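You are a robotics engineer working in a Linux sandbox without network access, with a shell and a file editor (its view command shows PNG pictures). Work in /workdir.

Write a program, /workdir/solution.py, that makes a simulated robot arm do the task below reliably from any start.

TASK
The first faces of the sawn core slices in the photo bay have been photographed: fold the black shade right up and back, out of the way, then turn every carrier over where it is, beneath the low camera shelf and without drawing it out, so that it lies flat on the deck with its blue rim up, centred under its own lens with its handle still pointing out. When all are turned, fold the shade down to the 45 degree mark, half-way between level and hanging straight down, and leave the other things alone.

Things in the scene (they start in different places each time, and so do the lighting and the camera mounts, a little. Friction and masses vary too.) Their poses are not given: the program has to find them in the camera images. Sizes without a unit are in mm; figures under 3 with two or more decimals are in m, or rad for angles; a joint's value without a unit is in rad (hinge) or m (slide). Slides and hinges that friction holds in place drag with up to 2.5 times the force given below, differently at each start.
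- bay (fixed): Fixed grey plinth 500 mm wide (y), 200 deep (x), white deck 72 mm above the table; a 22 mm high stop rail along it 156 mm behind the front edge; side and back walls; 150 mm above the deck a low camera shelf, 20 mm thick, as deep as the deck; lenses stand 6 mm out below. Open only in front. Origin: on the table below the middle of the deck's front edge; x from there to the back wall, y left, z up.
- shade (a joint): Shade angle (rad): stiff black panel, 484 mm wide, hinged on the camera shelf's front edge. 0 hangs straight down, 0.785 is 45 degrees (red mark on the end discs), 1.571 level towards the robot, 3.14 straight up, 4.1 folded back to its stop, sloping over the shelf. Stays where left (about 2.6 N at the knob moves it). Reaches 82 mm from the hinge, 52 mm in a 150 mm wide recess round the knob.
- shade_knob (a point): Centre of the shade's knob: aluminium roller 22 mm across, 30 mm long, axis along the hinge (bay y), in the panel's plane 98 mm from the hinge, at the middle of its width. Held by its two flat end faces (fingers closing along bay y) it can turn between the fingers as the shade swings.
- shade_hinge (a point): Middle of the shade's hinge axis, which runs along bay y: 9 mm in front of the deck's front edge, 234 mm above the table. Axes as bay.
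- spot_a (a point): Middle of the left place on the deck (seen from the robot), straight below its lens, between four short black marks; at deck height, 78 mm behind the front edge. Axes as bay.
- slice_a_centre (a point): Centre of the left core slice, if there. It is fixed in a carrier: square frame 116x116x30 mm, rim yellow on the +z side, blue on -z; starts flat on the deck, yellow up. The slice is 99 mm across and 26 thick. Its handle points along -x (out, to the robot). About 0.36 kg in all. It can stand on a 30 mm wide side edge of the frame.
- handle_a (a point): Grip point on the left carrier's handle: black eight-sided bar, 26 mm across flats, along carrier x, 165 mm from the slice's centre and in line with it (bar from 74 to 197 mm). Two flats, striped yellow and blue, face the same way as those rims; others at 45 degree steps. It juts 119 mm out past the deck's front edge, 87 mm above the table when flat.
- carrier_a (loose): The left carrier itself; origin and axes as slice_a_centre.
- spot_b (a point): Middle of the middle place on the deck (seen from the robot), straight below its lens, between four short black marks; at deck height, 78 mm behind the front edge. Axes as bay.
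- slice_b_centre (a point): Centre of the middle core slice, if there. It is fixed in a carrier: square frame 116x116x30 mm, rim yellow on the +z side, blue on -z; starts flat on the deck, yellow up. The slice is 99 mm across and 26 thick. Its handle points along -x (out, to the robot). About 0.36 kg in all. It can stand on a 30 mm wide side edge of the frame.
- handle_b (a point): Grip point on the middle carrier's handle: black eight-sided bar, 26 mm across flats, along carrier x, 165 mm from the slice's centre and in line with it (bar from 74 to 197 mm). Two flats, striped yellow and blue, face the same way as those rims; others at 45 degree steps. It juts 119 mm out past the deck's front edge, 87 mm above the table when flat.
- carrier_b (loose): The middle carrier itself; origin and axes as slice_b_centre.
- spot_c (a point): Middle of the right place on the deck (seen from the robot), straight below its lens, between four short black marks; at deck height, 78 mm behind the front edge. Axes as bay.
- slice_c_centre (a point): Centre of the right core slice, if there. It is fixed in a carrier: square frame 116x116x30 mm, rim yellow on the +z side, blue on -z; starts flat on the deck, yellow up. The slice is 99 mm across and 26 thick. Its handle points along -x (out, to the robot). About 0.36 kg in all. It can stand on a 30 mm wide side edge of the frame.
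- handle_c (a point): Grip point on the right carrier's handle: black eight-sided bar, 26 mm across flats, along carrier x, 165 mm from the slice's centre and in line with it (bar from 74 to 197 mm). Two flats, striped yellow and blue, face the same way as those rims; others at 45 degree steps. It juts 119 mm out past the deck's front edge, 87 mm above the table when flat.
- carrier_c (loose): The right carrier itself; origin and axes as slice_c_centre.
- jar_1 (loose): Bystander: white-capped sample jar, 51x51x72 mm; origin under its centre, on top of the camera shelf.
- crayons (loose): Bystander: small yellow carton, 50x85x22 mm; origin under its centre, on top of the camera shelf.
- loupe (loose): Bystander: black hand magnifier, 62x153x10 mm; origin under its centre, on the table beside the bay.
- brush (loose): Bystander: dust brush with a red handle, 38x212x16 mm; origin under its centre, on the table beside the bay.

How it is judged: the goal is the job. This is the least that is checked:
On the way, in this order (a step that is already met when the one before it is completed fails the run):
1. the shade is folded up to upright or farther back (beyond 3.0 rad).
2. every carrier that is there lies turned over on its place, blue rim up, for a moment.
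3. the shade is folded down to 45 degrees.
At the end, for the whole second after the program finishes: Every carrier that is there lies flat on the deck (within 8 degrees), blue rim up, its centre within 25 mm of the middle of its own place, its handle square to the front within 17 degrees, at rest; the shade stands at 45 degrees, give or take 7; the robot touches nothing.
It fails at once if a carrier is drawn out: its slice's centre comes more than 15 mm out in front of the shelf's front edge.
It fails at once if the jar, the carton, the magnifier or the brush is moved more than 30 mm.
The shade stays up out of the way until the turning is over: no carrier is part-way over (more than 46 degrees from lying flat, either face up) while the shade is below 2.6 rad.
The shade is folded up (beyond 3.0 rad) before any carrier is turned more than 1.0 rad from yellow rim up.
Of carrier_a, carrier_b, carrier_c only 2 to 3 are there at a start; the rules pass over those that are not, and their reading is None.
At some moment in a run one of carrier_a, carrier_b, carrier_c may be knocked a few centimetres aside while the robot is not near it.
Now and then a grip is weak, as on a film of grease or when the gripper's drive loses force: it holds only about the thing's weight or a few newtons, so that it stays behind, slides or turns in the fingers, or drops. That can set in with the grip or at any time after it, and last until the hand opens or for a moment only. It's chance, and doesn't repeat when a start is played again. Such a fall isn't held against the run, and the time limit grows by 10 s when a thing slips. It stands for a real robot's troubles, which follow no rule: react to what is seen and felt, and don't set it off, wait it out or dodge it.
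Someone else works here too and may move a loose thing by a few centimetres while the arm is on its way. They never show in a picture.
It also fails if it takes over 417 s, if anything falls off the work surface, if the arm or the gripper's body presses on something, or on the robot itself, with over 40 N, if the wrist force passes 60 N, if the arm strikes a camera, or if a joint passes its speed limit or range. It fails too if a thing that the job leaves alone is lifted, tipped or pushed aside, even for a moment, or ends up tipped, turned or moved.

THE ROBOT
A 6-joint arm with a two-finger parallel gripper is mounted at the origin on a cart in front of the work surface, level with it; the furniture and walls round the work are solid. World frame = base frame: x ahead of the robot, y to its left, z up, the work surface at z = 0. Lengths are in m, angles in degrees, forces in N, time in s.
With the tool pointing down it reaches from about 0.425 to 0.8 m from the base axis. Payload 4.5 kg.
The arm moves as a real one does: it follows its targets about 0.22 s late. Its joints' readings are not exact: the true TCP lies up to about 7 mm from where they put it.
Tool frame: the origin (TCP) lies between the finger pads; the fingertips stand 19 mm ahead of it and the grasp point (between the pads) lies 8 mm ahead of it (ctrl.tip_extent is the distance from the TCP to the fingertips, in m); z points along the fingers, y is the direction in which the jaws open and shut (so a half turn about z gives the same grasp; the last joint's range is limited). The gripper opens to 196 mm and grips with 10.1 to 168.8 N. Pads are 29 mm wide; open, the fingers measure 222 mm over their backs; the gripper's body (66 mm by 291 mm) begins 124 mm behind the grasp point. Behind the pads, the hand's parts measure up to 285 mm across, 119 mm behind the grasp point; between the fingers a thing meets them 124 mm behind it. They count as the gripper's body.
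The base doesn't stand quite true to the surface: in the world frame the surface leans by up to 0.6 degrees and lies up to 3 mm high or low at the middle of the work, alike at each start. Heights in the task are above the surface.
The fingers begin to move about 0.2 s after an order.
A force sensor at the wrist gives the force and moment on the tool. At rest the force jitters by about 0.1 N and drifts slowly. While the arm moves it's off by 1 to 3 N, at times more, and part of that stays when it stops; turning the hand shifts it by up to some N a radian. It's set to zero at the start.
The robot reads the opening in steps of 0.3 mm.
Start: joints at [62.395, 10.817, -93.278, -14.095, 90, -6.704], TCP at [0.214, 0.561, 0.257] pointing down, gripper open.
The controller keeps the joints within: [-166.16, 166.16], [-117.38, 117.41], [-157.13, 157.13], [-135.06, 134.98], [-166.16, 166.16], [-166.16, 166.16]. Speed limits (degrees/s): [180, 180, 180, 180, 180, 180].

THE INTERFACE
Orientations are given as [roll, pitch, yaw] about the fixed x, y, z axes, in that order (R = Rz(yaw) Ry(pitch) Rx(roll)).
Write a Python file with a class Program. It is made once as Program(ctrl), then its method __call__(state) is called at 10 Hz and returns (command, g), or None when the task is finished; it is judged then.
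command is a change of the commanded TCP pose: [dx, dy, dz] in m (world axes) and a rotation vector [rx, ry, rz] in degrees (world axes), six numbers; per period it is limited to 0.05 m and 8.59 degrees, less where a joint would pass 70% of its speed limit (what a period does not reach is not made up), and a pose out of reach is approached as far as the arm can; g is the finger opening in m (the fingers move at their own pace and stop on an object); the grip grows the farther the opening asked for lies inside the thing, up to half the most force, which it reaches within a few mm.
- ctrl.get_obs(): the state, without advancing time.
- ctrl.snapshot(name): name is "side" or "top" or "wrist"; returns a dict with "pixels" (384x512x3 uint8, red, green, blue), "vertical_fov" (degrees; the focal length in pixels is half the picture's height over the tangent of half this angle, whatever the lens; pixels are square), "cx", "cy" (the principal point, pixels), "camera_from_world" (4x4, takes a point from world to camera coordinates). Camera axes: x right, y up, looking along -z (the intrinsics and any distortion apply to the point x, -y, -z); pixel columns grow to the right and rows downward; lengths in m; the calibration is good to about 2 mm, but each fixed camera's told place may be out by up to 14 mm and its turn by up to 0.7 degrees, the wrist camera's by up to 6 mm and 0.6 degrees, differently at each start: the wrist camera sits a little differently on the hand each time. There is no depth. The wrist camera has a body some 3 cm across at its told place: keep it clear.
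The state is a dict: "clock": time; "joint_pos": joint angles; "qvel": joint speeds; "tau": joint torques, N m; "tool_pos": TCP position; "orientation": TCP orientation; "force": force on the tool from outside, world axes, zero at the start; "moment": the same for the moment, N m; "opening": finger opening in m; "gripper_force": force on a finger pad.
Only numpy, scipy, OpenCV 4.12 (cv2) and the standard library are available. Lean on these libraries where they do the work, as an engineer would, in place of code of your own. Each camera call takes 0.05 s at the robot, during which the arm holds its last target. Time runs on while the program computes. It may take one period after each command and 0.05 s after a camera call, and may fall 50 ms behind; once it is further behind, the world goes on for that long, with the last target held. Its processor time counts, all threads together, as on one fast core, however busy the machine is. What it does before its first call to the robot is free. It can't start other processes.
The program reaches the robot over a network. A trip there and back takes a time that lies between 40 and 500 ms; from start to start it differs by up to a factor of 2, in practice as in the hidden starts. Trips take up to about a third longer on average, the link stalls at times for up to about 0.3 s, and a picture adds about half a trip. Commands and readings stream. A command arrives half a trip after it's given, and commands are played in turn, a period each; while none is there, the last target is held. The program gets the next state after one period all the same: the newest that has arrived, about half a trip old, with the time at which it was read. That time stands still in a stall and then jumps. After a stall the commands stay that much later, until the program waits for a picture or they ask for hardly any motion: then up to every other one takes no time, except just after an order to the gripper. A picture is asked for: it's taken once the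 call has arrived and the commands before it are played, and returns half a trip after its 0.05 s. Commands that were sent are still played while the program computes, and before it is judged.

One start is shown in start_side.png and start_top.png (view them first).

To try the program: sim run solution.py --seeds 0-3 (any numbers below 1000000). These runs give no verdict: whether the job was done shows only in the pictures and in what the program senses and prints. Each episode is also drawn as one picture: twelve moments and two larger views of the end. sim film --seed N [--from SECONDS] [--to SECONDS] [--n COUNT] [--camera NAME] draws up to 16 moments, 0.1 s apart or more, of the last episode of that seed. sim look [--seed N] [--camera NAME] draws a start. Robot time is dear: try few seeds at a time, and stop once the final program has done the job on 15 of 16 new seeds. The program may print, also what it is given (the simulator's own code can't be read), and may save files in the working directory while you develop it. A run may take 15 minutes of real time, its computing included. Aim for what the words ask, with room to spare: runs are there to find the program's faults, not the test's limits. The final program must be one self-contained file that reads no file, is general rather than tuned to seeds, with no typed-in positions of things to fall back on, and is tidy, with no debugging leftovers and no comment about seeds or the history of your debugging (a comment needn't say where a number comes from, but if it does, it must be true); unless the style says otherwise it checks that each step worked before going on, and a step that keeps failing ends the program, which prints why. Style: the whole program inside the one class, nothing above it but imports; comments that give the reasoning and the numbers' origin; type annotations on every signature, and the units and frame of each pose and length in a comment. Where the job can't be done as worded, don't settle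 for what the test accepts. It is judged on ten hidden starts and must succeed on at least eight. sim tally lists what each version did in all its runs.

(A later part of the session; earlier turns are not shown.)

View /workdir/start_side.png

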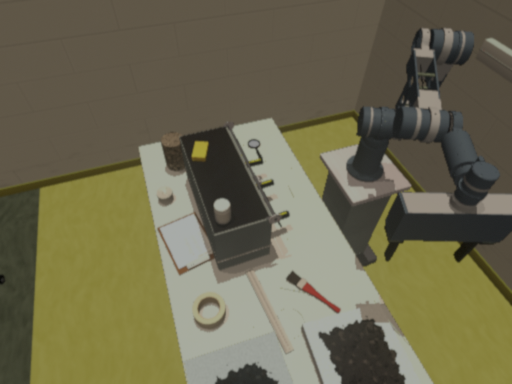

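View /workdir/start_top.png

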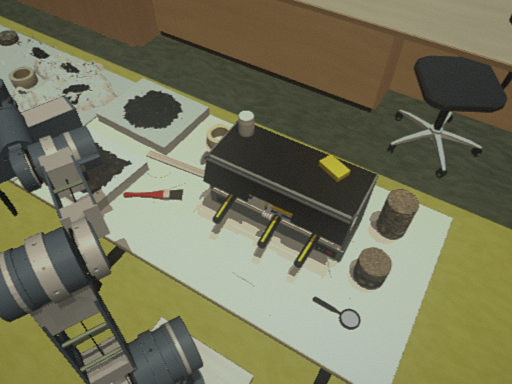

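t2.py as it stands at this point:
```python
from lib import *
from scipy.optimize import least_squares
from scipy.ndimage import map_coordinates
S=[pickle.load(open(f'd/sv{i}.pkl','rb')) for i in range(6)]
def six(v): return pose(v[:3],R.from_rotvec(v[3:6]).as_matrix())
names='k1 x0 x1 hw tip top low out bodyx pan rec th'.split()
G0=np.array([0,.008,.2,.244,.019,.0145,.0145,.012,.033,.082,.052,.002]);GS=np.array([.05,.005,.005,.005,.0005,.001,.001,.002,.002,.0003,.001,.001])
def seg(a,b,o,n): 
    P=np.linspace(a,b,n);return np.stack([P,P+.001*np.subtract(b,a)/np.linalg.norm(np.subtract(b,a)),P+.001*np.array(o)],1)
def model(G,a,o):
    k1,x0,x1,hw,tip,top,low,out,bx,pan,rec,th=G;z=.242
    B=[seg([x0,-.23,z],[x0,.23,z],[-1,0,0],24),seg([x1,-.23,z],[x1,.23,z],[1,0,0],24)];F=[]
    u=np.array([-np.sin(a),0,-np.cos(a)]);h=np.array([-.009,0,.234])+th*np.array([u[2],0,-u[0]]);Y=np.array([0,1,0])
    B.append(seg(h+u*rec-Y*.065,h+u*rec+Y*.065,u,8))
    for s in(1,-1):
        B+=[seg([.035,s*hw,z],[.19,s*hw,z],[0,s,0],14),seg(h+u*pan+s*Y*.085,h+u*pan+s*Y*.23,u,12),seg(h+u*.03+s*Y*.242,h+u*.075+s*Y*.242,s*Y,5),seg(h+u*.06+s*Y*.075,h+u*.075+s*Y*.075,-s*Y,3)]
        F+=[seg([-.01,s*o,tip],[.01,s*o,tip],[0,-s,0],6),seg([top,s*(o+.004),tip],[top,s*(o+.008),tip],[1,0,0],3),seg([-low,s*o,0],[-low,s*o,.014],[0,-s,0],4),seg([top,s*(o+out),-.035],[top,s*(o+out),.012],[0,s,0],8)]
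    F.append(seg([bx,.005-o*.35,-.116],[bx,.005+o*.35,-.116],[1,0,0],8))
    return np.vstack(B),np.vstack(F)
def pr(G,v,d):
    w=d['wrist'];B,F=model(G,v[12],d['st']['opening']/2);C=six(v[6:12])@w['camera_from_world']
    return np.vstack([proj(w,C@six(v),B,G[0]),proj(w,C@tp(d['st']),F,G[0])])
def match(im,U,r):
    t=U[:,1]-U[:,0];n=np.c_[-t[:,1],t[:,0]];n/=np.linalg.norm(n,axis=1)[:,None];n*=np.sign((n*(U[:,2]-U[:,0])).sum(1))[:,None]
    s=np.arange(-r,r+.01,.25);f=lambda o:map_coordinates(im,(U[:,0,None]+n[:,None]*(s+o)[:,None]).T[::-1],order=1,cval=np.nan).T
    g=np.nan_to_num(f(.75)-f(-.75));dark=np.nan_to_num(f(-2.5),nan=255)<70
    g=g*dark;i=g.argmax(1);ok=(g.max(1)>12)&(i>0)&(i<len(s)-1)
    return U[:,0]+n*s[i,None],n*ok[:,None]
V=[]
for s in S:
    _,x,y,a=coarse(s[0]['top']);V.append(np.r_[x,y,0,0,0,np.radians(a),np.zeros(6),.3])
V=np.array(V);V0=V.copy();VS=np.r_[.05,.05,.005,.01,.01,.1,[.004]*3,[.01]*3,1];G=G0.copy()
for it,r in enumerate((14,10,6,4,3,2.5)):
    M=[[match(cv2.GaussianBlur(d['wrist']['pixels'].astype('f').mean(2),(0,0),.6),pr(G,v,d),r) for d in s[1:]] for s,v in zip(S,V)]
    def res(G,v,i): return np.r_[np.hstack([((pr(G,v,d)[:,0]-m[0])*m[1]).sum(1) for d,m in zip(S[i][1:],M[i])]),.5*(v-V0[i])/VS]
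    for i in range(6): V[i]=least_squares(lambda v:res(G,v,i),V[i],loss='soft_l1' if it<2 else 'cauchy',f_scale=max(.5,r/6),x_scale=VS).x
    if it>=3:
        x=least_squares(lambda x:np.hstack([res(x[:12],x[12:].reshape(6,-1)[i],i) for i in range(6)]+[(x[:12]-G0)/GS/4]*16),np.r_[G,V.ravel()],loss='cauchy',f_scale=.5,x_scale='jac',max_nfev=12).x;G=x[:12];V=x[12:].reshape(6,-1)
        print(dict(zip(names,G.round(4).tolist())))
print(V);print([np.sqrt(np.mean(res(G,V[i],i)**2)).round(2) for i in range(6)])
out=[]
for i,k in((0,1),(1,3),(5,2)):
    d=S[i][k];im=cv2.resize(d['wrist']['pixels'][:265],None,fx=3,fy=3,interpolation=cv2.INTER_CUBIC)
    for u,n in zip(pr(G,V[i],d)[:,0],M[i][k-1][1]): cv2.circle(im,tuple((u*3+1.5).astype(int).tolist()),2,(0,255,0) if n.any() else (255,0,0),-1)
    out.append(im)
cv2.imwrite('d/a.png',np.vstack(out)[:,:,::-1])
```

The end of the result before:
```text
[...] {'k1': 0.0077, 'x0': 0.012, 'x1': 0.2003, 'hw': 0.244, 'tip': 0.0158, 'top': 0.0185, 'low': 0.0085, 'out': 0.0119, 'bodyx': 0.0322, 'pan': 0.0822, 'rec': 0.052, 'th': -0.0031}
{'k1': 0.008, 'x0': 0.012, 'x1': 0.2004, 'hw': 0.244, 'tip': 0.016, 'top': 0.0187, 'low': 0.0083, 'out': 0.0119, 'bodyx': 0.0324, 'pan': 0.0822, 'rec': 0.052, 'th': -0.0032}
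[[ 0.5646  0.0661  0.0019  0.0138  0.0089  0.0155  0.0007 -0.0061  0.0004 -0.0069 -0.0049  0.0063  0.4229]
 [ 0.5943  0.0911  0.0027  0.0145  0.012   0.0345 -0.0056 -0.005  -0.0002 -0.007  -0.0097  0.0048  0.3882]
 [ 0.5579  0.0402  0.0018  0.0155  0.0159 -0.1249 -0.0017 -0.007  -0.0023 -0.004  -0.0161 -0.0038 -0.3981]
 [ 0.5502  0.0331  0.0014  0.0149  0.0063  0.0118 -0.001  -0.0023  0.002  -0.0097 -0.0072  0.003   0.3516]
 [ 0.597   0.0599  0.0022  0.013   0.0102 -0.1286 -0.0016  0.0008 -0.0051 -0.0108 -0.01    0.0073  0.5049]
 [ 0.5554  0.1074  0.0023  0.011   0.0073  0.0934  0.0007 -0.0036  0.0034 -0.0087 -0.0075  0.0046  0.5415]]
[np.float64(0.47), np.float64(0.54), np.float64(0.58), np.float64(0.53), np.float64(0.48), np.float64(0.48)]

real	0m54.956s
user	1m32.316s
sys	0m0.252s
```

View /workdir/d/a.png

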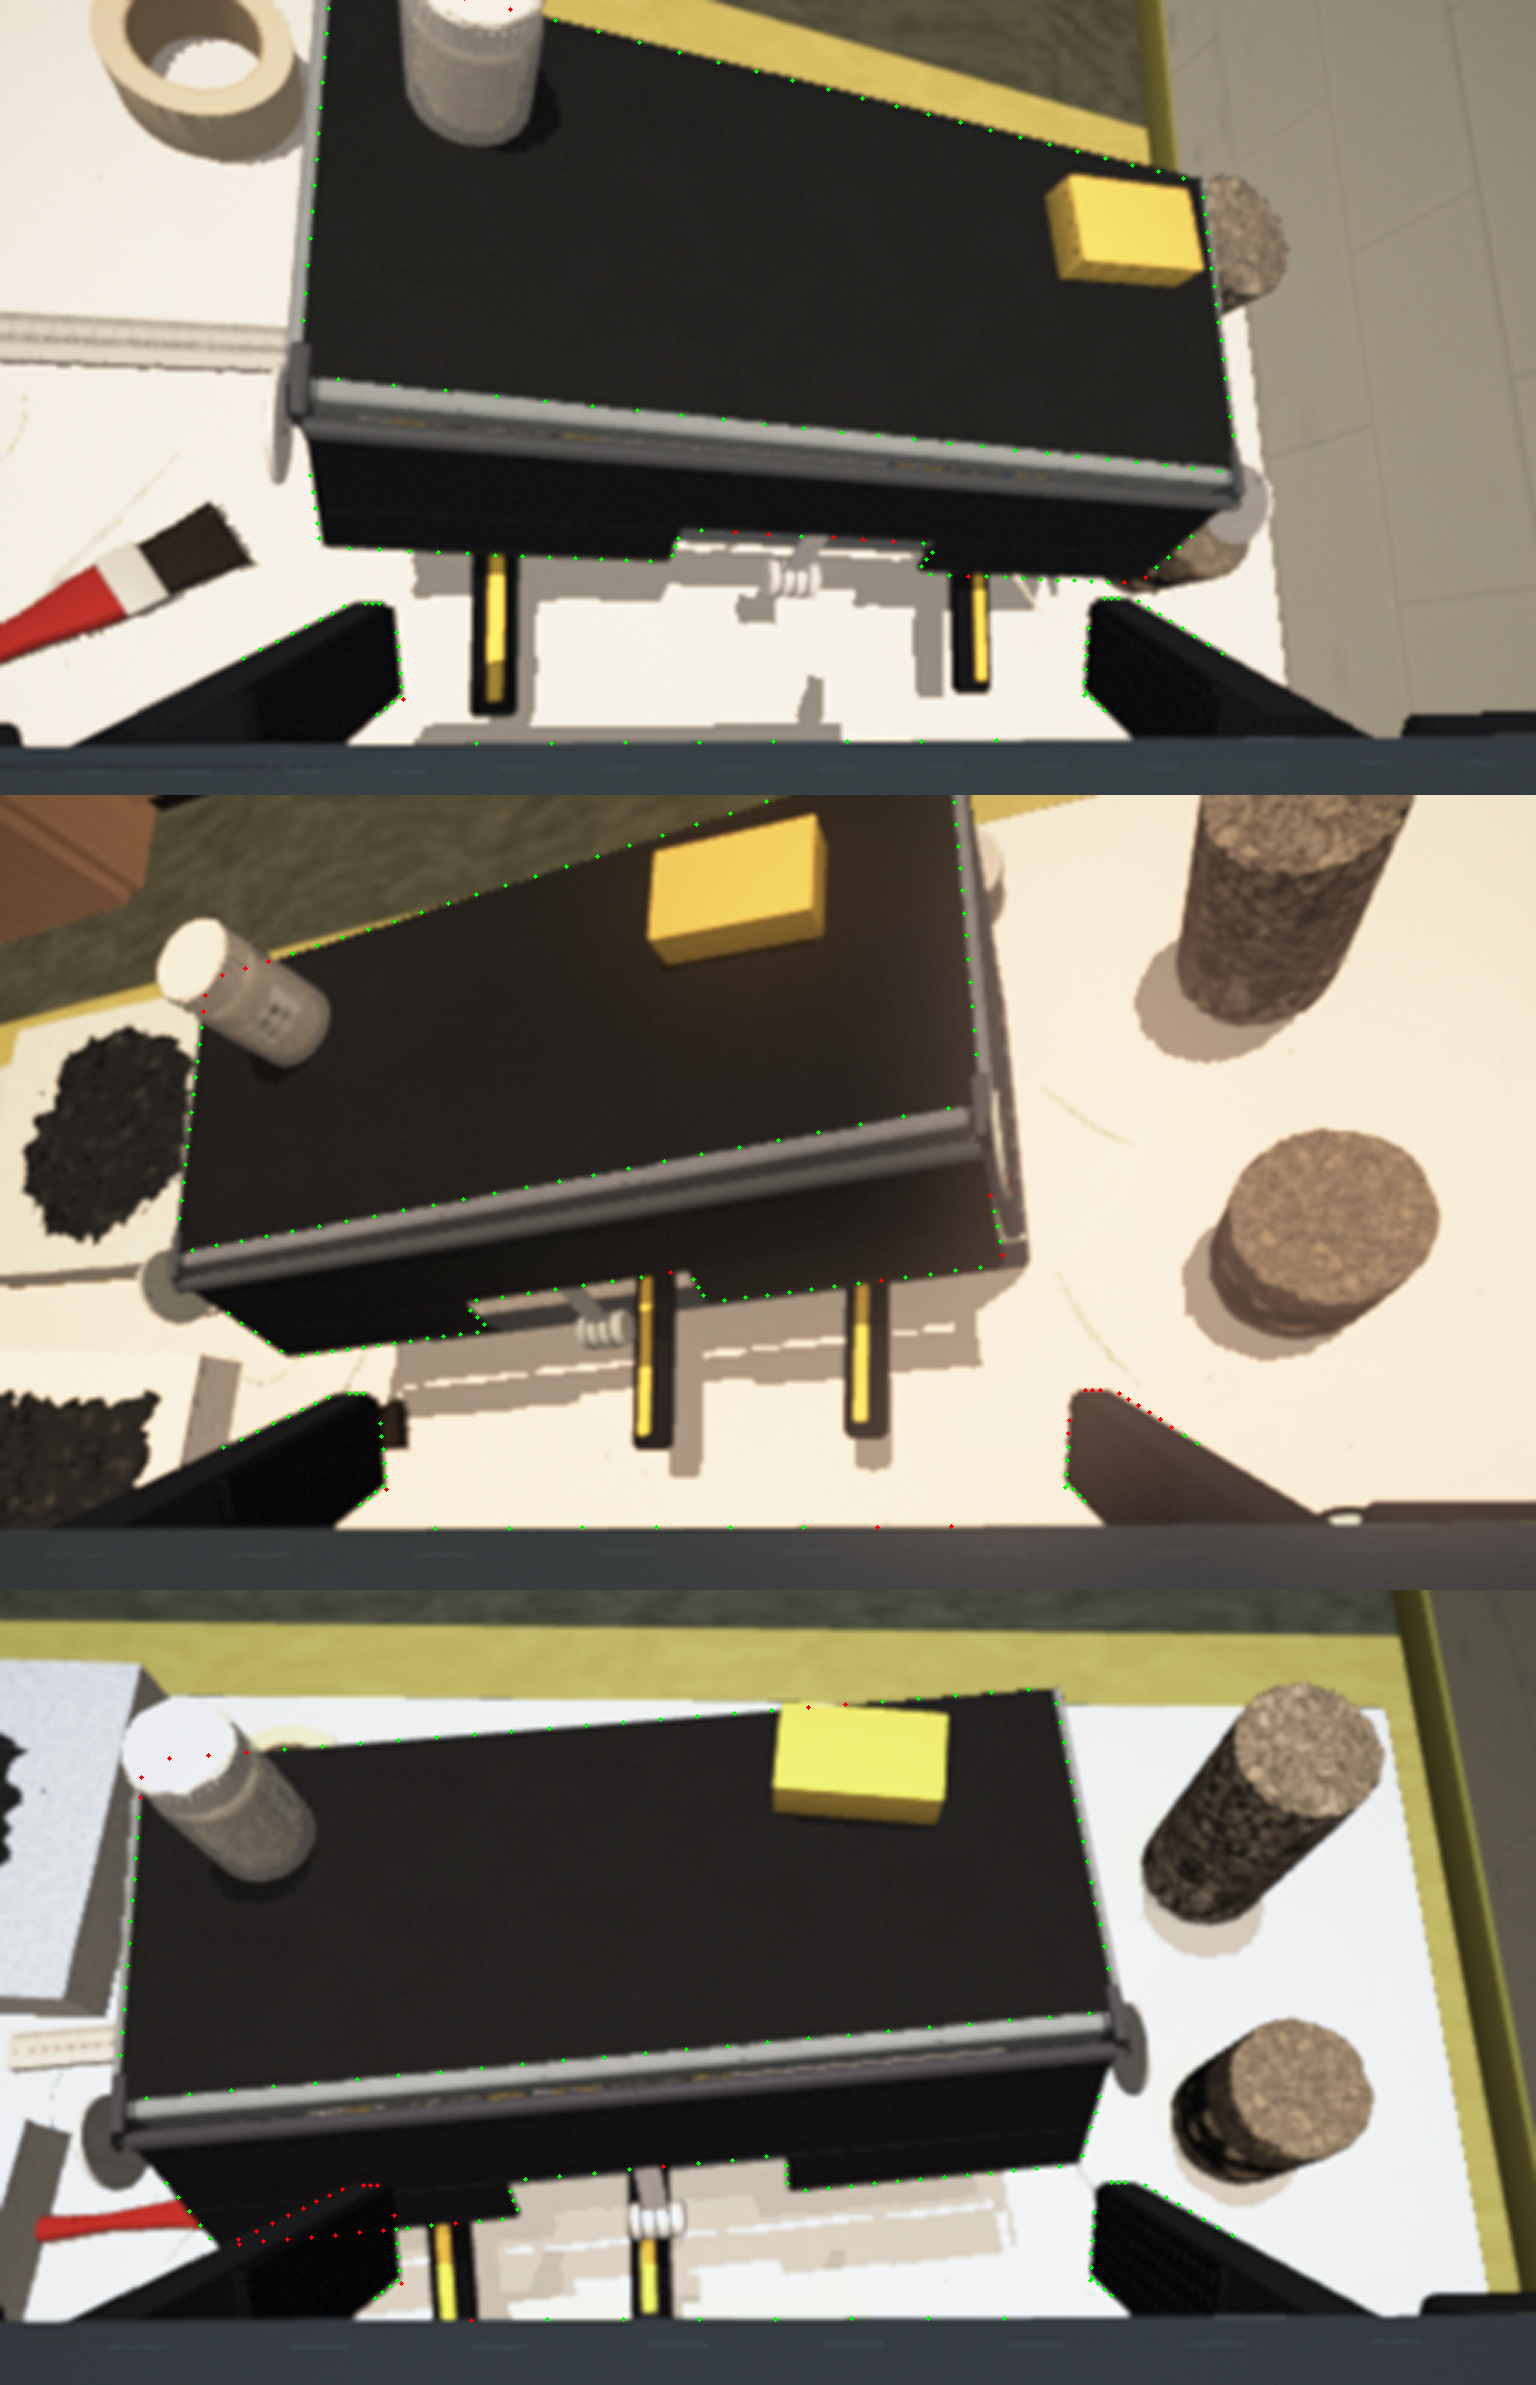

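```bash
cd /workdir; cat >> lib.py <<'E'
def rv(*v): return cv2.Rodrigues(np.array(v,float))[0]
def fk(q):
    R1=rv(0,0,q[0]);s=np.cumsum([q[1],-q[2],q[3]]);L=np.array([.3739,.3106,.2245])
    M=R1@rv(0,s[2],0)@rv(0,0,q[4]-np.pi/2)@rv(q[5],0,0)@[[0,0,1],[0,-1,0],[1,0,0]]
    return pose(R1@[L@np.sin(s),.0701,.2644+L@np.cos(s)]+.2986*M[:,2],M)
E
python3 - <<'E'
s=open('t2.py').read()
s=s.replace("k1,x0,x1,hw,tip,top,low,out,bx,pan,rec,th=G;","k1,x0,x1,hw,tip,top,low,out,bx,pan,rec,th=G;low=top;")
s=s.replace("return np.vstack([proj(w,C@six(v),B","q=np.radians(d['st']['joint_pos']);K=fk(q)@np.linalg.inv(fk(q+np.r_[0,v[13:]]))\n    return np.vstack([proj(w,C@K@six(v),B")
s=s.replace("np.zeros(6),.3]","np.zeros(6),.45,np.zeros(5)]").replace("[.01]*3,1]","[.01]*3,.1,[.006]*5]").replace("G0=np.array([0,.008,","G0=np.array([0,.012,").replace(".052,.002])",".052,-.002])").replace("<70","<100")
open('t2.py','w').write(s)
E
time OMP_NUM_THREADS=1 python3 t2.py
```

```text
{'k1': 0.0012, 'x0': 0.0121, 'x1': 0.2005, 'hw': 0.2442, 'tip': 0.0171, 'top': 0.0135, 'low': 0.0145, 'out': 0.0123, 'bodyx': 0.0286, 'pan': 0.0821, 'rec': 0.0517, 'th': -0.0023}
{'k1': 0.0025, 'x0': 0.0124, 'x1': 0.2008, 'hw': 0.2441, 'tip': 0.0166, 'top': 0.0135, 'low': 0.0145, 'out': 0.0122, 'bodyx': 0.0283, 'pan': 0.0821, 'rec': 0.0515, 'th': -0.0024}
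{'k1': 0.002, 'x0': 0.0123, 'x1': 0.2007, 'hw': 0.2441, 'tip': 0.0168, 'top': 0.0135, 'low': 0.0145, 'out': 0.0122, 'bodyx': 0.0284, 'pan': 0.0821, 'rec': 0.0516, 'th': -0.0024}
[[ 0.5613  0.065   0.0017  0.008   0.007   0.0224  0.0043 -0.0027  0.0024 -0.0008  0.0074  0.0046  0.4148 -0.0001  0.0046 -0.0005  0.0052 -0.0036]
 [ 0.5918  0.09    0.0005  0.0076  0.0067  0.0395 -0.0023 -0.0016  0.0014 -0.0007  0.0024  0.0031  0.3884  0.0005  0.0035 -0.0008  0.0051 -0.0026]
 [ 0.5549  0.0379  0.0029  0.0061  0.0119 -0.1193  0.0023 -0.0037 -0.0006  0.0023 -0.0019 -0.0055 -0.4097  0.0023  0.0123  0.0065  0.0056 -0.0031]
 [ 0.5463  0.0316  0.      0.0082  0.0055  0.0192  0.0021  0.0011  0.0038 -0.0032  0.0038  0.001   0.3411 -0.0004  0.0007 -0.0031  0.005  -0.0038]
 [ 0.594   0.0593 -0.0001  0.0076  0.0053 -0.1221  0.0009  0.0042 -0.0031 -0.005  -0.0009  0.006   0.4991 -0.0016 -0.0032 -0.0067  0.0046 -0.0039]
 [ 0.5507  0.107   0.0008  0.0075  0.0089  0.1002  0.0037 -0.0002  0.0054 -0.0022  0.0029  0.0023  0.53    0.0006  0.0023 -0.0023  0.0051 -0.0031]]
[np.float64(0.28), np.float64(0.45), np.float64(0.59), np.float64(0.34), np.float64(0.3), np.float64(0.28)]

real	1m59.750s
user	1m58.878s
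sys	0m0.326s
```

```bash
cd /workdir; cat > solution.py <<'E'
from collections.abc import Callable, Generator
from typing import NamedTuple

import cv2
import numpy as np
from numpy.typing import ArrayLike
from scipy.ndimage import map_coordinates
from scipy.optimize import least_squares
from scipy.spatial.transform import Rotation


class Program:
    """Fold the shade back, turn every carrier over in its place, set the shade to 45 degrees.

    The hand is too wide to roll half a turn above the table, so a carrier goes over in two
    quarter turns: gripped on the handle's slanting flats, it is rolled onto its side edge,
    let go, gripped afresh and rolled down onto its other face. Every move is chosen from new
    pictures, so a knock or a slip just leaves another state to go on from.

    Lengths are in m, angles in rad, forces in N and times in s unless a comment says
    otherwise. Poses are 4x4 matrices. The world, tool, bay and carrier frames are those of
    the task. A "hand" is the tool's pose in the bay frame.
    """

    class Failure(Exception):
        """A step has failed for good; the text says why."""

    class View(NamedTuple):
        """A picture and what is needed to project into it."""
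        rgb: np.ndarray
        grey: np.ndarray
        focal: float        # pixels
        centre: np.ndarray  # principal point, pixels
        told: np.ndarray    # camera from world, as the robot tells it
        joints: np.ndarray  # joint readings, rad
        opening: float      # m

    # Arm, m: fitted to the joint angles and TCP poses that the robot reports.
    SHOULDER_HEIGHT, SHOULDER_OFFSET, HAND_LENGTH = 0.2644, 0.0701, 0.2986
    LINKS = np.array([0.3739, 0.3106, 0.2245])
    JOINT_RANGE = np.radians([164, 115, 155, 133, 164, 164])  # the controller's, less 2 degrees
    PERIOD = 0.1
    WIDE = 0.196  # the largest finger opening

    # Bay frame, m, from the task.
    DECK, SHELF_TOP = 0.072, 0.242
    HINGE = np.array([-0.009, 0.0, 0.234])
    KNOB_RADIUS, KNOB_LENGTH = 0.098, 0.030
    # Bay frame, m, measured in wrist pictures: the black mat that covers the shelf.
    MAT_FRONT, MAT_BACK, MAT_SIDE = 0.0123, 0.2005, 0.244
    # Shade angles: folded back leaves the knob 15 mm short of the stop at 4.1.
    SHADE_BACK, SHADE_MARK = 3.95, np.pi / 4

    # The calibration vector and the spread expected of each entry (m and rad; about half the
    # bounds that the task gives, and wide for the bay's place on the table).
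    BAY, MOUNT, OFFSETS = slice(0, 6), slice(6, 12), slice(12, 18)
    SPREAD = np.array([0.05, 0.05, 0.003, 0.006, 0.006, 0.1] + [0.003] * 3 + [0.005] * 9)

    def __init__(self, ctrl: object) -> None:
        cv2.setNumThreads(1)
        self.ctrl = ctrl
        self.state: dict = {}
        self.target = np.eye(4)  # the commanded TCP pose, world frame
        self.jaws = self.WIDE    # the commanded finger opening
        self.calibration = np.zeros(18)
        self.steps = self.job()

    def __call__(self, state: dict) -> tuple[np.ndarray, float] | None:
        self.state = state
        try:
            return next(self.steps, None)
        except self.Failure as reason:
            self.say(f"giving up: {reason}")
            return None

    def say(self, text: str) -> None:
        print(f"{self.state['clock']:5.1f} s  {text}")

    # ------------------------------------------------------------------ the job

    def job(self) -> Generator:
        facing = Rotation.from_euler("xyz", self.state["orientation"], degrees=True)
        self.target = self.pose(self.state["tool_pos"], facing.as_rotvec())
        shade = yield from self.survey()
        shade = yield from self.set_shade(shade, self.SHADE_BACK, 0.25)
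        yield from self.turn_carriers()
        yield from self.set_shade(shade, self.SHADE_MARK, np.radians(3))
        self.say("done")

    def survey(self) -> Generator:
        """Locate the bay and calibrate on it. Returns the shade's angle."""
        self.calibration[self.BAY] = self.find_bay(self.snap("top"))
        views = yield from self.photograph([self.shade_viewpoint(1), self.shade_viewpoint(0)])
        self.calibration[self.BAY] = self.find_bay(views[-1])
        # The last view looks straight down, with the fingers against the bare table.
        views += yield from self.photograph([self.shade_viewpoint(-1),
                                             self.hand([-0.13, 0.0, 0.37])])
        shade = self.calibrate(views)
        x, y, _, _, _, yaw = self.calibration[self.BAY]
        self.say(f"bay at ({x:.3f}, {y:.3f}) m, yaw {yaw:.3f} rad; shade at {shade:.2f} rad")
        return shade

    # ------------------------------------------------------------------ the shade

    def set_shade(self, angle: float, goal: float, tolerance: float) -> Generator:
        """Swing the shade from angle until it is seen at goal. Returns the angle seen."""
        for _ in range(5):
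            yield from self.swing_shade(angle, goal)
            views = yield from self.photograph([self.shade_viewpoint(s) for s in (-1, 1)])
            angle = self.find_shade(views)
            self.say(f"shade at {angle:.2f} rad, wanted at {goal:.2f}")
            if abs(angle - goal) < tolerance:
                return angle
        raise self.Failure("the shade does not go where it is led")

    def swing_shade(self, start: float, goal: float) -> Generator:
        """Lead the knob round the hinge; the hand keeps its attitude and the knob turns in it."""
        def at(angle: float) -> np.ndarray:
            # Tilted 22 degrees, the fingers pass in front of the hanging panel. The knob sits
            # 3 mm ahead of the TCP, so that the pads cover its end faces.
            knob = self.HINGE + self.KNOB_RADIUS * self.along_shade(angle)
            return self.backed(self.hand(knob, tilt=np.radians(22)), 0.003)

        def lost() -> bool:
            return self.state["opening"] < self.KNOB_LENGTH - 0.003

        self.jaws = 0.07  # the open fingers fit the 150 mm recess with over 25 mm each side
        yield from self.travel(self.backed(at(start), 0.05))
        if (yield from self.move(at(start), 0.05, self.force_guard(15))):
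            for g in (.034, .031, .030, .0295, .029, .028, .027, .025, .029):
                self.jaws = g
                yield from self.wait(1.0)
                print(g, self.state["opening"], self.state["gripper_force"], self.state["force"])
            blocked = self.force_guard(30)
            arc = [at(angle) for angle in np.linspace(start, goal, 40)]
            yield from self.follow(arc, 0.06, lambda: lost() or blocked())
        yield from self.let_go(0.07)

    @staticmethod
    def along_shade(angle: float) -> np.ndarray:
        """Unit vector from the hinge to the knob, bay frame."""
        return np.array([-np.sin(angle), 0.0, -np.cos(angle)])

    def shade_viewpoint(self, side: int) -> np.ndarray:
        """Hand from which the shelf and the whole swing are seen; side is 1 left, -1 right."""
        return self.hand([-0.125, 0.1 * side, 0.41], np.radians(-18 * side), np.radians(23))

    # ------------------------------------------------------------------ the carriers

    def carrier_viewpoint(self, side: int) -> np.ndarray:
        """Hand from which all handles show beyond the fingertips; side is 1 left, -1 right."""
        return self.hand([-0.17, 0.06 * side, 0.27], np.radians(-16 * side), np.radians(5))

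    def turn_carriers(self) -> Generator:
        yield from self.photograph([self.carrier_viewpoint(s) for s in (1, -1)])
        self.jaws = .07
        h = self.hand([-0.085, -0.16, 0.087], np.pi / 4, np.radians(11))
        yield from self.travel(self.backed(h, 0.12))
        yield from self.move(self.backed(h, 0.06))
        yield from self.settle()
        self.snap("wrist"); self.snap("top"); self.snap("side")
        yield from self.move(self.backed(h, 0.12))
        h = self.hand([-0.15, 0.2, 0.2], -np.pi / 4, np.radians(30))
        yield from self.photograph([h]); self.snap("top")

    # ------------------------------------------------------------------ moving

    def wait(self, seconds: float) -> Generator:
        for _ in range(round(seconds / self.PERIOD)):
            yield np.zeros(6), self.jaws

    def settle(self) -> Generator:
        """Wait until the readings, which come late, show the arm at rest on its target."""
        for _ in range(25):
            yield from self.wait(self.PERIOD)
            gap = np.linalg.norm(self.state["tool_pos"] - self.target[:3, 3])
            if gap < 0.002 and np.abs(self.state["qvel"]).max() < 0.5:  # degrees/s
                return

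    def follow(self, hands: list[np.ndarray], speed: float,
               alarm: Callable[[], bool] | None = None) -> Generator:
        """Pass through the hands at a mean speed (m/s) and settle. False if the alarm stops it."""
        poses = [self.target] + [self.to_command(hand) for hand in hands]
        marks = np.cumsum([0] + [self.distance(a, b) + 1e-9 for a, b in zip(poses, poses[1:])])
        count = int(marks[-1] / speed / self.PERIOD) + 4
        for share in 0.5 - 0.5 * np.cos(np.linspace(0, np.pi, count + 1)[1:]):
            if alarm and alarm():
                return False
            index = np.interp(share * marks[-1], marks, np.arange(len(poses)))
            leg = min(int(index), len(poses) - 2)
            pose = self.blend(poses[leg], poses[leg + 1], index - leg)
            shift, turn = self.difference(self.target, pose)
            self.target = pose
            yield np.r_[shift, np.degrees(turn)], self.jaws
        yield from self.settle()
        return not (alarm and alarm())

    def move(self, hand: np.ndarray, speed: float = 0.12,
             alarm: Callable[[], bool] | None = None) -> Generator:
        return (yield from self.follow([hand], speed, alarm))

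    def travel(self, goal: np.ndarray) -> Generator:
        """Go to a hand through free space, round the front of the shade's swing if need be."""
        start = self.current_hand()
        hands = [goal]
        low, high = sorted([start[:3, 3], goal[:3, 3]], key=lambda point: point[2])
        if low[2] < 0.36 and max(low[0], high[0]) > -0.12 and high[2] > 0.3:
            corner = self.blend(start, goal, 0.5)
            corner[[0, 2], 3] = -0.16, 0.40
            hands = [corner, goal]
        yield from self.follow(hands, 0.2)

    def let_go(self, opening: float) -> Generator:
        """Open the fingers and draw back along them."""
        self.jaws = opening
        for _ in range(40):
            yield from self.wait(self.PERIOD)
            if self.state["opening"] > opening - 0.005:
                yield from self.move(self.backed(self.current_hand(), 0.06))
                return
        raise self.Failure("the fingers do not open")

    def force_guard(self, limit: float) -> Callable[[], bool]:
        """An alarm for the wrist force straying more than limit from what it is now."""
        before = np.array(self.state["force"])
        return lambda: bool(np.linalg.norm(self.state["force"] - before) > limit)

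    # ------------------------------------------------------------------ geometry

    @staticmethod
    def pose(shift: ArrayLike = (0, 0, 0), turn: ArrayLike = (0, 0, 0)) -> np.ndarray:
        """Pose from a position (m) and a rotation vector (rad)."""
        matrix = np.eye(4)
        matrix[:3, :3] = cv2.Rodrigues(np.array(turn, float))[0]
        matrix[:3, 3] = shift
        return matrix

    @staticmethod
    def apply(pose: np.ndarray, points: ArrayLike) -> np.ndarray:
        return np.asarray(points) @ pose[:3, :3].T + pose[:3, 3]

    @staticmethod
    def difference(a: np.ndarray, b: np.ndarray) -> tuple[np.ndarray, np.ndarray]:
        """Shift and rotation vector from pose a to pose b, in the axes of their common frame."""
        return b[:3, 3] - a[:3, 3], Rotation.from_matrix(b[:3, :3] @ a[:3, :3].T).as_rotvec()

    def distance(self, a: np.ndarray, b: np.ndarray) -> float:
        """Length of a move; a turn counts as the arc that it sweeps 0.25 m from the TCP."""
        shift, turn = self.difference(a, b)
        return float(np.linalg.norm(np.r_[shift, 0.25 * turn]))

    def blend(self, a: np.ndarray, b: np.ndarray, share: float) -> np.ndarray:
        shift, turn = self.difference(a, b)
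        pose = self.pose(turn=share * turn) @ a
        pose[:3, 3] = a[:3, 3] + share * shift
        return pose

    def hand(self, point: ArrayLike, roll: float = 0.0, tilt: float = 0.0) -> np.ndarray:
        """Tool at point, jaws along y, pointing down but tilted towards +x and rolled about x."""
        return (self.pose(point, [roll, 0, 0]) @ self.pose(turn=[0, -tilt, 0])
                @ np.diag([1.0, -1.0, -1.0, 1.0]))

    def backed(self, hand: np.ndarray, length: float) -> np.ndarray:
        return hand @ self.pose([0, 0, -length])

    def forward(self, q: np.ndarray) -> np.ndarray:
        """TCP pose in the world frame for joint angles q. Joints 2 to 4 are parallel."""
        lean = np.cumsum([q[1], -q[2], q[3]])
        wrist = [self.LINKS @ np.sin(lean), self.SHOULDER_OFFSET,
                 self.SHOULDER_HEIGHT + self.LINKS @ np.cos(lean)]
        tool = np.array([[0, 0, 1, self.HAND_LENGTH], [0, -1, 0, 0], [1, 0, 0, 0], [0, 0, 0, 1]])
        return (self.pose(turn=[0, 0, q[0]]) @ self.pose(wrist, [0, lean[2], 0])
                @ self.pose(turn=[0, 0, q[4] - np.pi / 2]) @ self.pose(turn=[q[5], 0, 0]) @ tool)

    def inverse(self, pose: np.ndarray) -> np.ndarray:
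        """Joint angles for a TCP pose in the world frame, elbow up as at the start."""
        upper, fore, last = self.LINKS
        wrist = pose[:3, 3] - self.HAND_LENGTH * pose[:3, 2]
        reach = np.sqrt(wrist[0] ** 2 + wrist[1] ** 2 - self.SHOULDER_OFFSET ** 2)
        q1 = np.arctan2(wrist[1], wrist[0]) - np.arctan2(self.SHOULDER_OFFSET, reach)
        axes = (self.pose(turn=[0, 0, -q1]) @ pose)[:3, 2::-1] * [1, -1, 1]
        lean, q5, q6 = Rotation.from_matrix(axes).as_euler("YZX")
        out = reach - last * np.sin(lean)
        up = wrist[2] - self.SHOULDER_HEIGHT - last * np.cos(lean)
        cosine = (out ** 2 + up ** 2 - upper ** 2 - fore ** 2) / (2 * upper * fore)
        elbow = np.arccos(np.clip(cosine, -1, 1))
        q2 = np.arctan2(out, up) - np.arctan2(fore * np.sin(elbow), upper + fore * np.cos(elbow))
        return np.array([q1, q2, -elbow, lean - q2 - elbow, q5 + np.pi / 2, q6])

    def bay_pose(self) -> np.ndarray:
        """The bay in the world frame."""
        return self.pose(*self.calibration[self.BAY].reshape(2, 3))

    def to_command(self, hand: np.ndarray) -> np.ndarray:
        """The world pose to ask for so that, despite the joints' offsets, the tool gets to hand."""
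        return self.forward(self.inverse(self.bay_pose() @ hand) - self.calibration[self.OFFSETS])

    def current_hand(self) -> np.ndarray:
        true = self.forward(self.inverse(self.target) + self.calibration[self.OFFSETS])
        return np.linalg.inv(self.bay_pose()) @ true

    # ------------------------------------------------------------------ pictures

    def snap(self, name: str) -> View:
        shot = self.ctrl.snapshot(name)
        rgb = cv2.GaussianBlur(shot["pixels"].astype(np.float32), (0, 0), 0.6)
        focal = len(rgb) / 2 / np.tan(np.radians(shot["vertical_fov"]) / 2)
        return self.View(rgb, rgb.mean(axis=2), focal, np.array([shot["cx"], shot["cy"]]),
                         np.array(shot["camera_from_world"]),
                         np.radians(self.state["joint_pos"]), self.state["opening"])

    def photograph(self, hands: list[np.ndarray]) -> Generator:
        """Returns a wrist view from each hand, taken with the fingers out of the way."""
        views = []
        for hand in hands:
            self.jaws = self.WIDE
            yield from self.travel(hand)
            views.append(self.snap("wrist"))
        return views

    def camera_from_tool(self, view: View, calibration: np.ndarray) -> np.ndarray:
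        mount_error = self.pose(*calibration[self.MOUNT].reshape(2, 3))
        return mount_error @ view.told @ self.forward(view.joints)

    def camera_from_bay(self, view: View, calibration: np.ndarray) -> np.ndarray:
        tool = self.forward(view.joints + calibration[self.OFFSETS])
        bay = self.pose(*calibration[self.BAY].reshape(2, 3))
        return self.camera_from_tool(view, calibration) @ np.linalg.inv(tool) @ bay

    def project(self, view: View, camera: np.ndarray, points: ArrayLike) -> np.ndarray:
        """Pixels (column, row) of points; camera takes their frame to the camera's."""
        seen = self.apply(camera, points)
        return view.centre + view.focal * seen[..., :2] * [-1, 1] / seen[..., 2:]

    @staticmethod
    def sample(image: np.ndarray, pixels: np.ndarray) -> np.ndarray:
        """Values of a one-channel image at pixels (column, row); NaN outside it."""
        return map_coordinates(image, [pixels[..., 1], pixels[..., 0]], order=1, cval=np.nan)

    @staticmethod
    def edge(a: ArrayLike, b: ArrayLike, bright: ArrayLike, count: int) -> np.ndarray:
        """Probes on the edge a-b of a black part, shape (count, 3, 3): each is a point on the
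        edge, one a little along it and one a little towards its bright side."""
        points = np.linspace(a, b, count)
        return np.stack([points, points + 0.01 * np.subtract(b, a),
                         points + 0.001 * np.asarray(bright)], axis=1)

    @staticmethod
    def normals(probes: np.ndarray) -> np.ndarray:
        """Unit normals, towards the bright side, of probes projected to pixels."""
        normal = (probes[:, 1] - probes[:, 0])[:, ::-1] * [-1, 1]
        normal *= np.sign(np.sum(normal * (probes[:, 2] - probes[:, 0]), axis=1, keepdims=True))
        return normal / (np.linalg.norm(normal, axis=1, keepdims=True) + 1e-12)

    def match_edges(self, view: View, probes: np.ndarray,
                    reach: float) -> tuple[np.ndarray, np.ndarray]:
        """The steepest step up from black within reach (pixels) of each projected probe.
        Returns its pixel and the edge's normal, which is zero where there is no such step."""
        normal = self.normals(probes)
        offsets = np.arange(-reach - 2.5, reach + 0.8, 0.25)
        grey = self.sample(view.grey, probes[:, :1] + normal[:, None] * offsets[:, None])
        # The rise over 1.5 pixels, where the picture is dark 2.5 pixels before.
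        rise = np.nan_to_num(grey[:, 13:] - grey[:, 7:-6]) * (grey[:, :-13] < 100)
        best = rise.argmax(axis=1)
        found = (rise.max(axis=1) > 12) & (best > 0) & (best < rise.shape[1] - 1)
        return probes[:, 0] + normal * offsets[best + 10, None], normal * found[:, None]

    def fit_edges(self, views: list[View], model: Callable[[np.ndarray], list[np.ndarray]],
                  guess: np.ndarray, spread: ArrayLike, reaches: tuple[float, ...],
                  prior: np.ndarray | None = None) -> tuple[np.ndarray, float]:
        """Adjust a model's parameters until its projected probes lie on the views' edges.
        Returns them and the share of probes that end within a pixel of an edge."""
        def misses(values: np.ndarray) -> np.ndarray:
            return np.sum((np.vstack(model(values))[:, 0] - pixels) * normal, axis=1)

        prior = guess if prior is None else prior
        for reach in reaches:
            matches = [self.match_edges(v, p, reach) for v, p in zip(views, model(guess))]
            pixels, normal = (np.vstack(part) for part in zip(*matches))
            scale = max(0.5, reach / 4)
            # arcsinh tames wrong matches while the prior stays quadratic.
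            guess = least_squares(
                lambda v: np.r_[np.arcsinh(misses(v) / scale), (v - prior) / spread],
                guess, x_scale=spread, max_nfev=8).x
        return guess, float(np.mean(normal.any(axis=1) & (np.abs(misses(guess)) < 1)))

    # ------------------------------------------------------------------ finding bay and shade

    def find_bay(self, view: View) -> np.ndarray:
        """Rough bay position and rotation vector, world frame: the mat is the black rectangle
        in the picture laid out at shelf height over all the space in front of the robot."""
        cell = 0.004
        x, y = np.mgrid[0.25:1.1:cell, -0.6:0.6:cell]
        pixels = self.project(view, view.told, np.dstack([x, y, np.full_like(x, self.SHELF_TOP)]))
        plan = cv2.remap(np.log(view.grey + 20), pixels.astype(np.float32), None,
                         cv2.INTER_LINEAR, borderMode=cv2.BORDER_REPLICATE)
        u, v = np.mgrid[-45:46, -75:76] * cell
        middle = (self.MAT_FRONT + self.MAT_BACK) / 2
        found = []
        for yaw in np.radians(np.arange(-20, 21)):
            c, s = np.cos(yaw), np.sin(yaw)
            outside = np.maximum(abs(c * u + s * v) - (self.MAT_BACK - middle),
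                                 abs(c * v - s * u) - self.MAT_SIDE)
            rim, mat = (outside > 0) & (outside < 0.01), (outside <= 0) & (outside > -0.03)
            contrast = cv2.filter2D(plan, -1, rim / rim.sum() - mat / mat.sum())
            i = contrast.argmax()
            found.append((contrast.flat[i], x.flat[i] - middle * c, y.flat[i] - middle * s, yaw))
        contrast, x, y, yaw = max(found)
        if contrast < 0.25:
            raise self.Failure("the bay is not in sight")
        return np.array([x, y, 0, 0, 0, yaw])

    def mat_edges(self) -> np.ndarray:
        """Probes round the shelf's mat, bay frame."""
        z, y = self.SHELF_TOP, self.MAT_SIDE
        return np.vstack(
            [self.edge([x, -0.23, z], [x, 0.23, z], [s, 0, 0], 24)
             for x, s in ((self.MAT_FRONT, -1), (self.MAT_BACK, 1))]
            + [self.edge([0.035, s * y, z], [0.19, s * y, z], [0, s, 0], 14) for s in (-1, 1)])

    def shade_edges(self, angle: float) -> np.ndarray:
        """Probes round the shade's panel, bay frame (its outline is the task's)."""
        x = 0.002  # the panel's inner face, measured in wrist pictures
        parts = [self.edge([x, -0.065, -0.052], [x, 0.065, -0.052], [0, 0, -1], 8)]
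        for s in (-1, 1):
            parts += [self.edge([x, s * 0.085, -0.082], [x, s * 0.23, -0.082], [0, 0, -1], 12),
                      self.edge([x, s * 0.242, -0.03], [x, s * 0.242, -0.075], [0, s, 0], 5),
                      self.edge([x, s * 0.075, -0.06], [x, s * 0.075, -0.075], [0, -s, 0], 3)]
        return self.apply(self.pose(self.HINGE, [0, angle, 0]), np.vstack(parts))

    def finger_edges(self, opening: float) -> np.ndarray:
        """Probes round the fingertips, tool frame: the task's sizes, less the 0.8 mm by which
        black parts look smaller against the bright table."""
        x, tip = 0.0137, 0.019
        parts = []
        for s in (-1, 1):
            pad, back = s * (opening / 2 + 0.0008), s * (opening / 2 + 0.0122)
            parts += [self.edge([-0.01, pad, tip], [0.01, pad, tip], [0, -s, 0], 6),
                      self.edge([x, pad + s * 0.003, tip], [x, pad + s * 0.007, tip], [1, 0, 0], 3),
                      self.edge([-x, pad, 0], [-x, pad, 0.014], [0, -s, 0], 4),
                      self.edge([x, back, -0.035], [x, back, 0.012], [0, s, 0], 8)]
        return np.vstack(parts)

    def calibrate(self, views: list[View]) -> float:
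        """Fit the bay's pose, the wrist camera's mount and the joints' offsets together: the
        fingers fix the mount, the bay from several sides the rest. Returns the shade's angle."""
        mat = self.mat_edges()
        fingers = [self.finger_edges(view.opening) for view in views]

        def model(values: np.ndarray) -> list[np.ndarray]:
            bay = np.vstack([mat] + [self.shade_edges(angle) for angle in values[18:]])
            return [np.vstack([self.project(view, self.camera_from_bay(view, values), bay),
                               self.project(view, self.camera_from_tool(view, values), tips)])
                    for view, tips in zip(views, fingers)]

        rough = self.calibration
        self.calibration, _ = self.fit_edges(views, model, rough, self.SPREAD, (14, 8, 4))
        shade = self.find_shade(views)
        values, share = self.fit_edges(views, model, np.r_[self.calibration, shade],
                                       np.r_[self.SPREAD, 0.1], (3, 2), np.r_[rough, shade])
        print('cal', values.round(4), share)
        if share < 0.45:
            raise self.Failure("the bay's outline does not fit the wrist pictures")
        self.calibration = values[:18]
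        return float(values[18])

    def find_shade(self, views: list[View]) -> float:
        """The shade's angle. Before the table its black outline shows; over the black mat,
        its bright knob."""
        cameras = [self.camera_from_bay(view, self.calibration) for view in views]
        logs = [np.log(view.grey + 20) for view in views]
        across = np.outer([-0.011, 0, 0.011, -0.023, 0.023], [0, 1, 0])  # on the knob, beside it
        angles = np.arange(-0.05, 4.2, 0.01)
        scores = np.zeros(len(angles))
        for i, angle in enumerate(angles):
            outline = self.shade_edges(angle)
            knob = [self.HINGE + self.KNOB_RADIUS * self.along_shade(angle + turn) + across
                    for turn in (-0.09, 0, 0.09)]
            for view, camera, image in zip(views, cameras, logs):
                probes = self.project(view, camera, outline)
                step = 1.2 * self.normals(probes)
                outer, inner = self.sample(image, probes[:, 0] + np.array([step, -step]))
                spots = self.sample(image, self.project(view, camera, knob))
                shine = spots[:, :3].min(axis=1) - spots[:, 3:].max(axis=1)
                scores[i] += (np.nan_to_num(outer - inner).clip(-0.3, 1.2).mean()
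                              + 0.5 * np.nan_to_num(shine).clip(0).mean()) / len(views)
        print('shade score', scores.max(), scores[abs(angles - angles[scores.argmax()]) > .3].max())
        if scores.max() < 0.2:
            raise self.Failure("the shade is not in sight")
        return float(angles[scores.argmax()])
E
cat > devtail.py <<'E'


import pickle as _pk
np.set_printoptions(precision=4,suppress=True,linewidth=200)
_P=Program
class Program(_P):
    def __init__(s,ctrl):
        super().__init__(ctrl); s._log=[]; s._views=[]
    def snap(s,name):
        v=super().snap(name)
        s._views.append((name,s.state['clock'],v.rgb.round().astype('u1'),tuple(v[2:]),s.calibration.copy())); return v
    def __call__(s,st):
        try: r=super().__call__(st)
        except Exception:
            import traceback; print(traceback.format_exc()); r=None
        s._log.append(dict(st,jaws=s.jaws,target=s.target.copy()))
        if r is None or len(s._log)%300==0:
            n='d/r_%d.pkl'%int(s._views[0][2].sum())
            if r is None or len(s._log)==300: print(n)
            _pk.dump((s._log,s._views),open(n,'wb'))
        return r
E
cat > go.sh <<'E'
cat solution.py devtail.py $2 > dev.py
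sim run dev.py --seeds $1 > d/o.txt
python3 - <<'P'
import re,os
for l in open('d/o.txt'):
    m=re.match(r'seed (\d+):',l)
    if m: s=m[1]
    m=re.search(r'd/r_\d+.pkl',l)
    if m:
        if os.path.exists(m[0]): os.rename(m[0],f'd/run{s}.pkl')
    elif 'printed:' not in l: print(l,end='')
P
E
time sh go.sh 0
```

```text
seed 0: stopped at 100.25 s: the force at the wrist passed 60 N (100.25 s, 1.5 s of it while the program computed)
  peaks (forces smoothed over 0.04 s; joint_speed as a share of its limit): {'wrist_N': 60.38, 'joint_speed': 0.43}; upsets: ['carrier_a knocked at 52.8 s']
    shade score 0.9475090056657791 0.2061928880866617
    cal [ 0.5624  0.0652  0.0004  0.008   0.0037  0.0225  0.0038 -0.0025  0.0026 -0.0031  0.0052  0.0039 -0.     -0.0012 -0.0005 -0.0042  0.0042 -0.0035  0.4108] 0.8478915662650602
     11.5 s  bay at (0.562, 0.065) m, yaw 0.023 rad; shade at 0.41 rad
    0.034 0.033988000000000004 0.0 [ 0.4621 -0.7967  0.1249]
    0.031 0.031058000000000002 0.17101624980568886 [ 0.8107 -0.9877  0.0049]
    0.03 0.029886000000000003 1.2207022681832314 [ 2.8918 -3.1239 -1.1378]
    0.0295 0.029886000000000003 18.69024395942688 [ 3.1558 -3.0097 -1.5479]
    0.029 0.029886000000000003 37.3202258348465 [ 3.1874 -3.1108 -1.3878]
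    0.028 0.029593 74.58629608154297 [ 3.3831 -3.2527 -1.4015]
    0.027 0.029593 84.40056681632996 [ 3.3868 -3.4283 -1.4182]
    0.025 0.029593 84.40073847770691 [ 3.3616 -3.3378 -1.419 ]
    0.029 0.029886000000000003 37.29640245437622 [ 3.2746 -2.2706 -1.4335]
    shade score 0.8170042932033539 0.35924212634563446
     38.0 s  shade at 2.56 rad, wanted at 3.95
    0.034 0.033988000000000004 0.0 [ 0.9095 -0.8898  0.7067]
    0.031 0.031058000000000002 0.26571826077997684 [ 1.2581 -1.3082  0.3389]
    0.03 0.029886000000000003 1.265653632581234 [ 1.6994 -3.3124 -0.0302]
    0.0295 0.029886000000000003 18.883445262908936 [ 1.838  -3.4456  0.0982]
    0.029 0.029886000000000003 37.70781934261322 [ 2.0136 -3.5059 -0.0027]
    0.028 0.029886000000000003 75.36149382591248 [ 2.06   -3.7003 -0.0312]
    0.027 0.029593 84.399973154068 [ 2.0102 -3.7537 -0.0553]
    0.025 0.029593 84.40021634101868 [ 2.1174 -3.6658  0.0121]
    0.029 0.029886000000000003 37.68708944320679 [ 2.0808 -2.4407 -0.0237]
    shade score 0.6038813591003418 0.17279991507530212
     64.2 s  shade at 3.97 rad, wanted at 3.95
    0.034 0.033988000000000004 0.0 [ 0.7916 -0.8257  0.5302]
    0.031 0.031058000000000002 0.22506731562316418 [ 1.2661 -1.2054  0.2386]
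    0.03 0.029886000000000003 1.2737012654542923 [ 2.9802 -3.3131 -0.8559]
    0.0295 0.029886000000000003 18.061373233795166 [ 1.4024 -3.4067  0.037 ]
    0.029 0.029886000000000003 36.06495380401611 [ 1.4914 -3.4579  0.0146]
    0.028 0.029593 72.07806587219238 [ 1.4618 -3.5384 -0.0702]
    0.027 0.029593 84.40074920654297 [ 1.4688 -3.5722 -0.0112]
    0.025 0.029593 84.40069198608398 [ 1.4229 -3.6112 -0.0963]
    0.029 0.029886000000000003 36.04528784751892 [ 1.3808 -2.4709 -0.1212]
seed 0 drawn, picture: /workdir/pics/film_15_0.png
1 run

real	2m39.926s
user	0m0.080s
sys	0m0.019s
```

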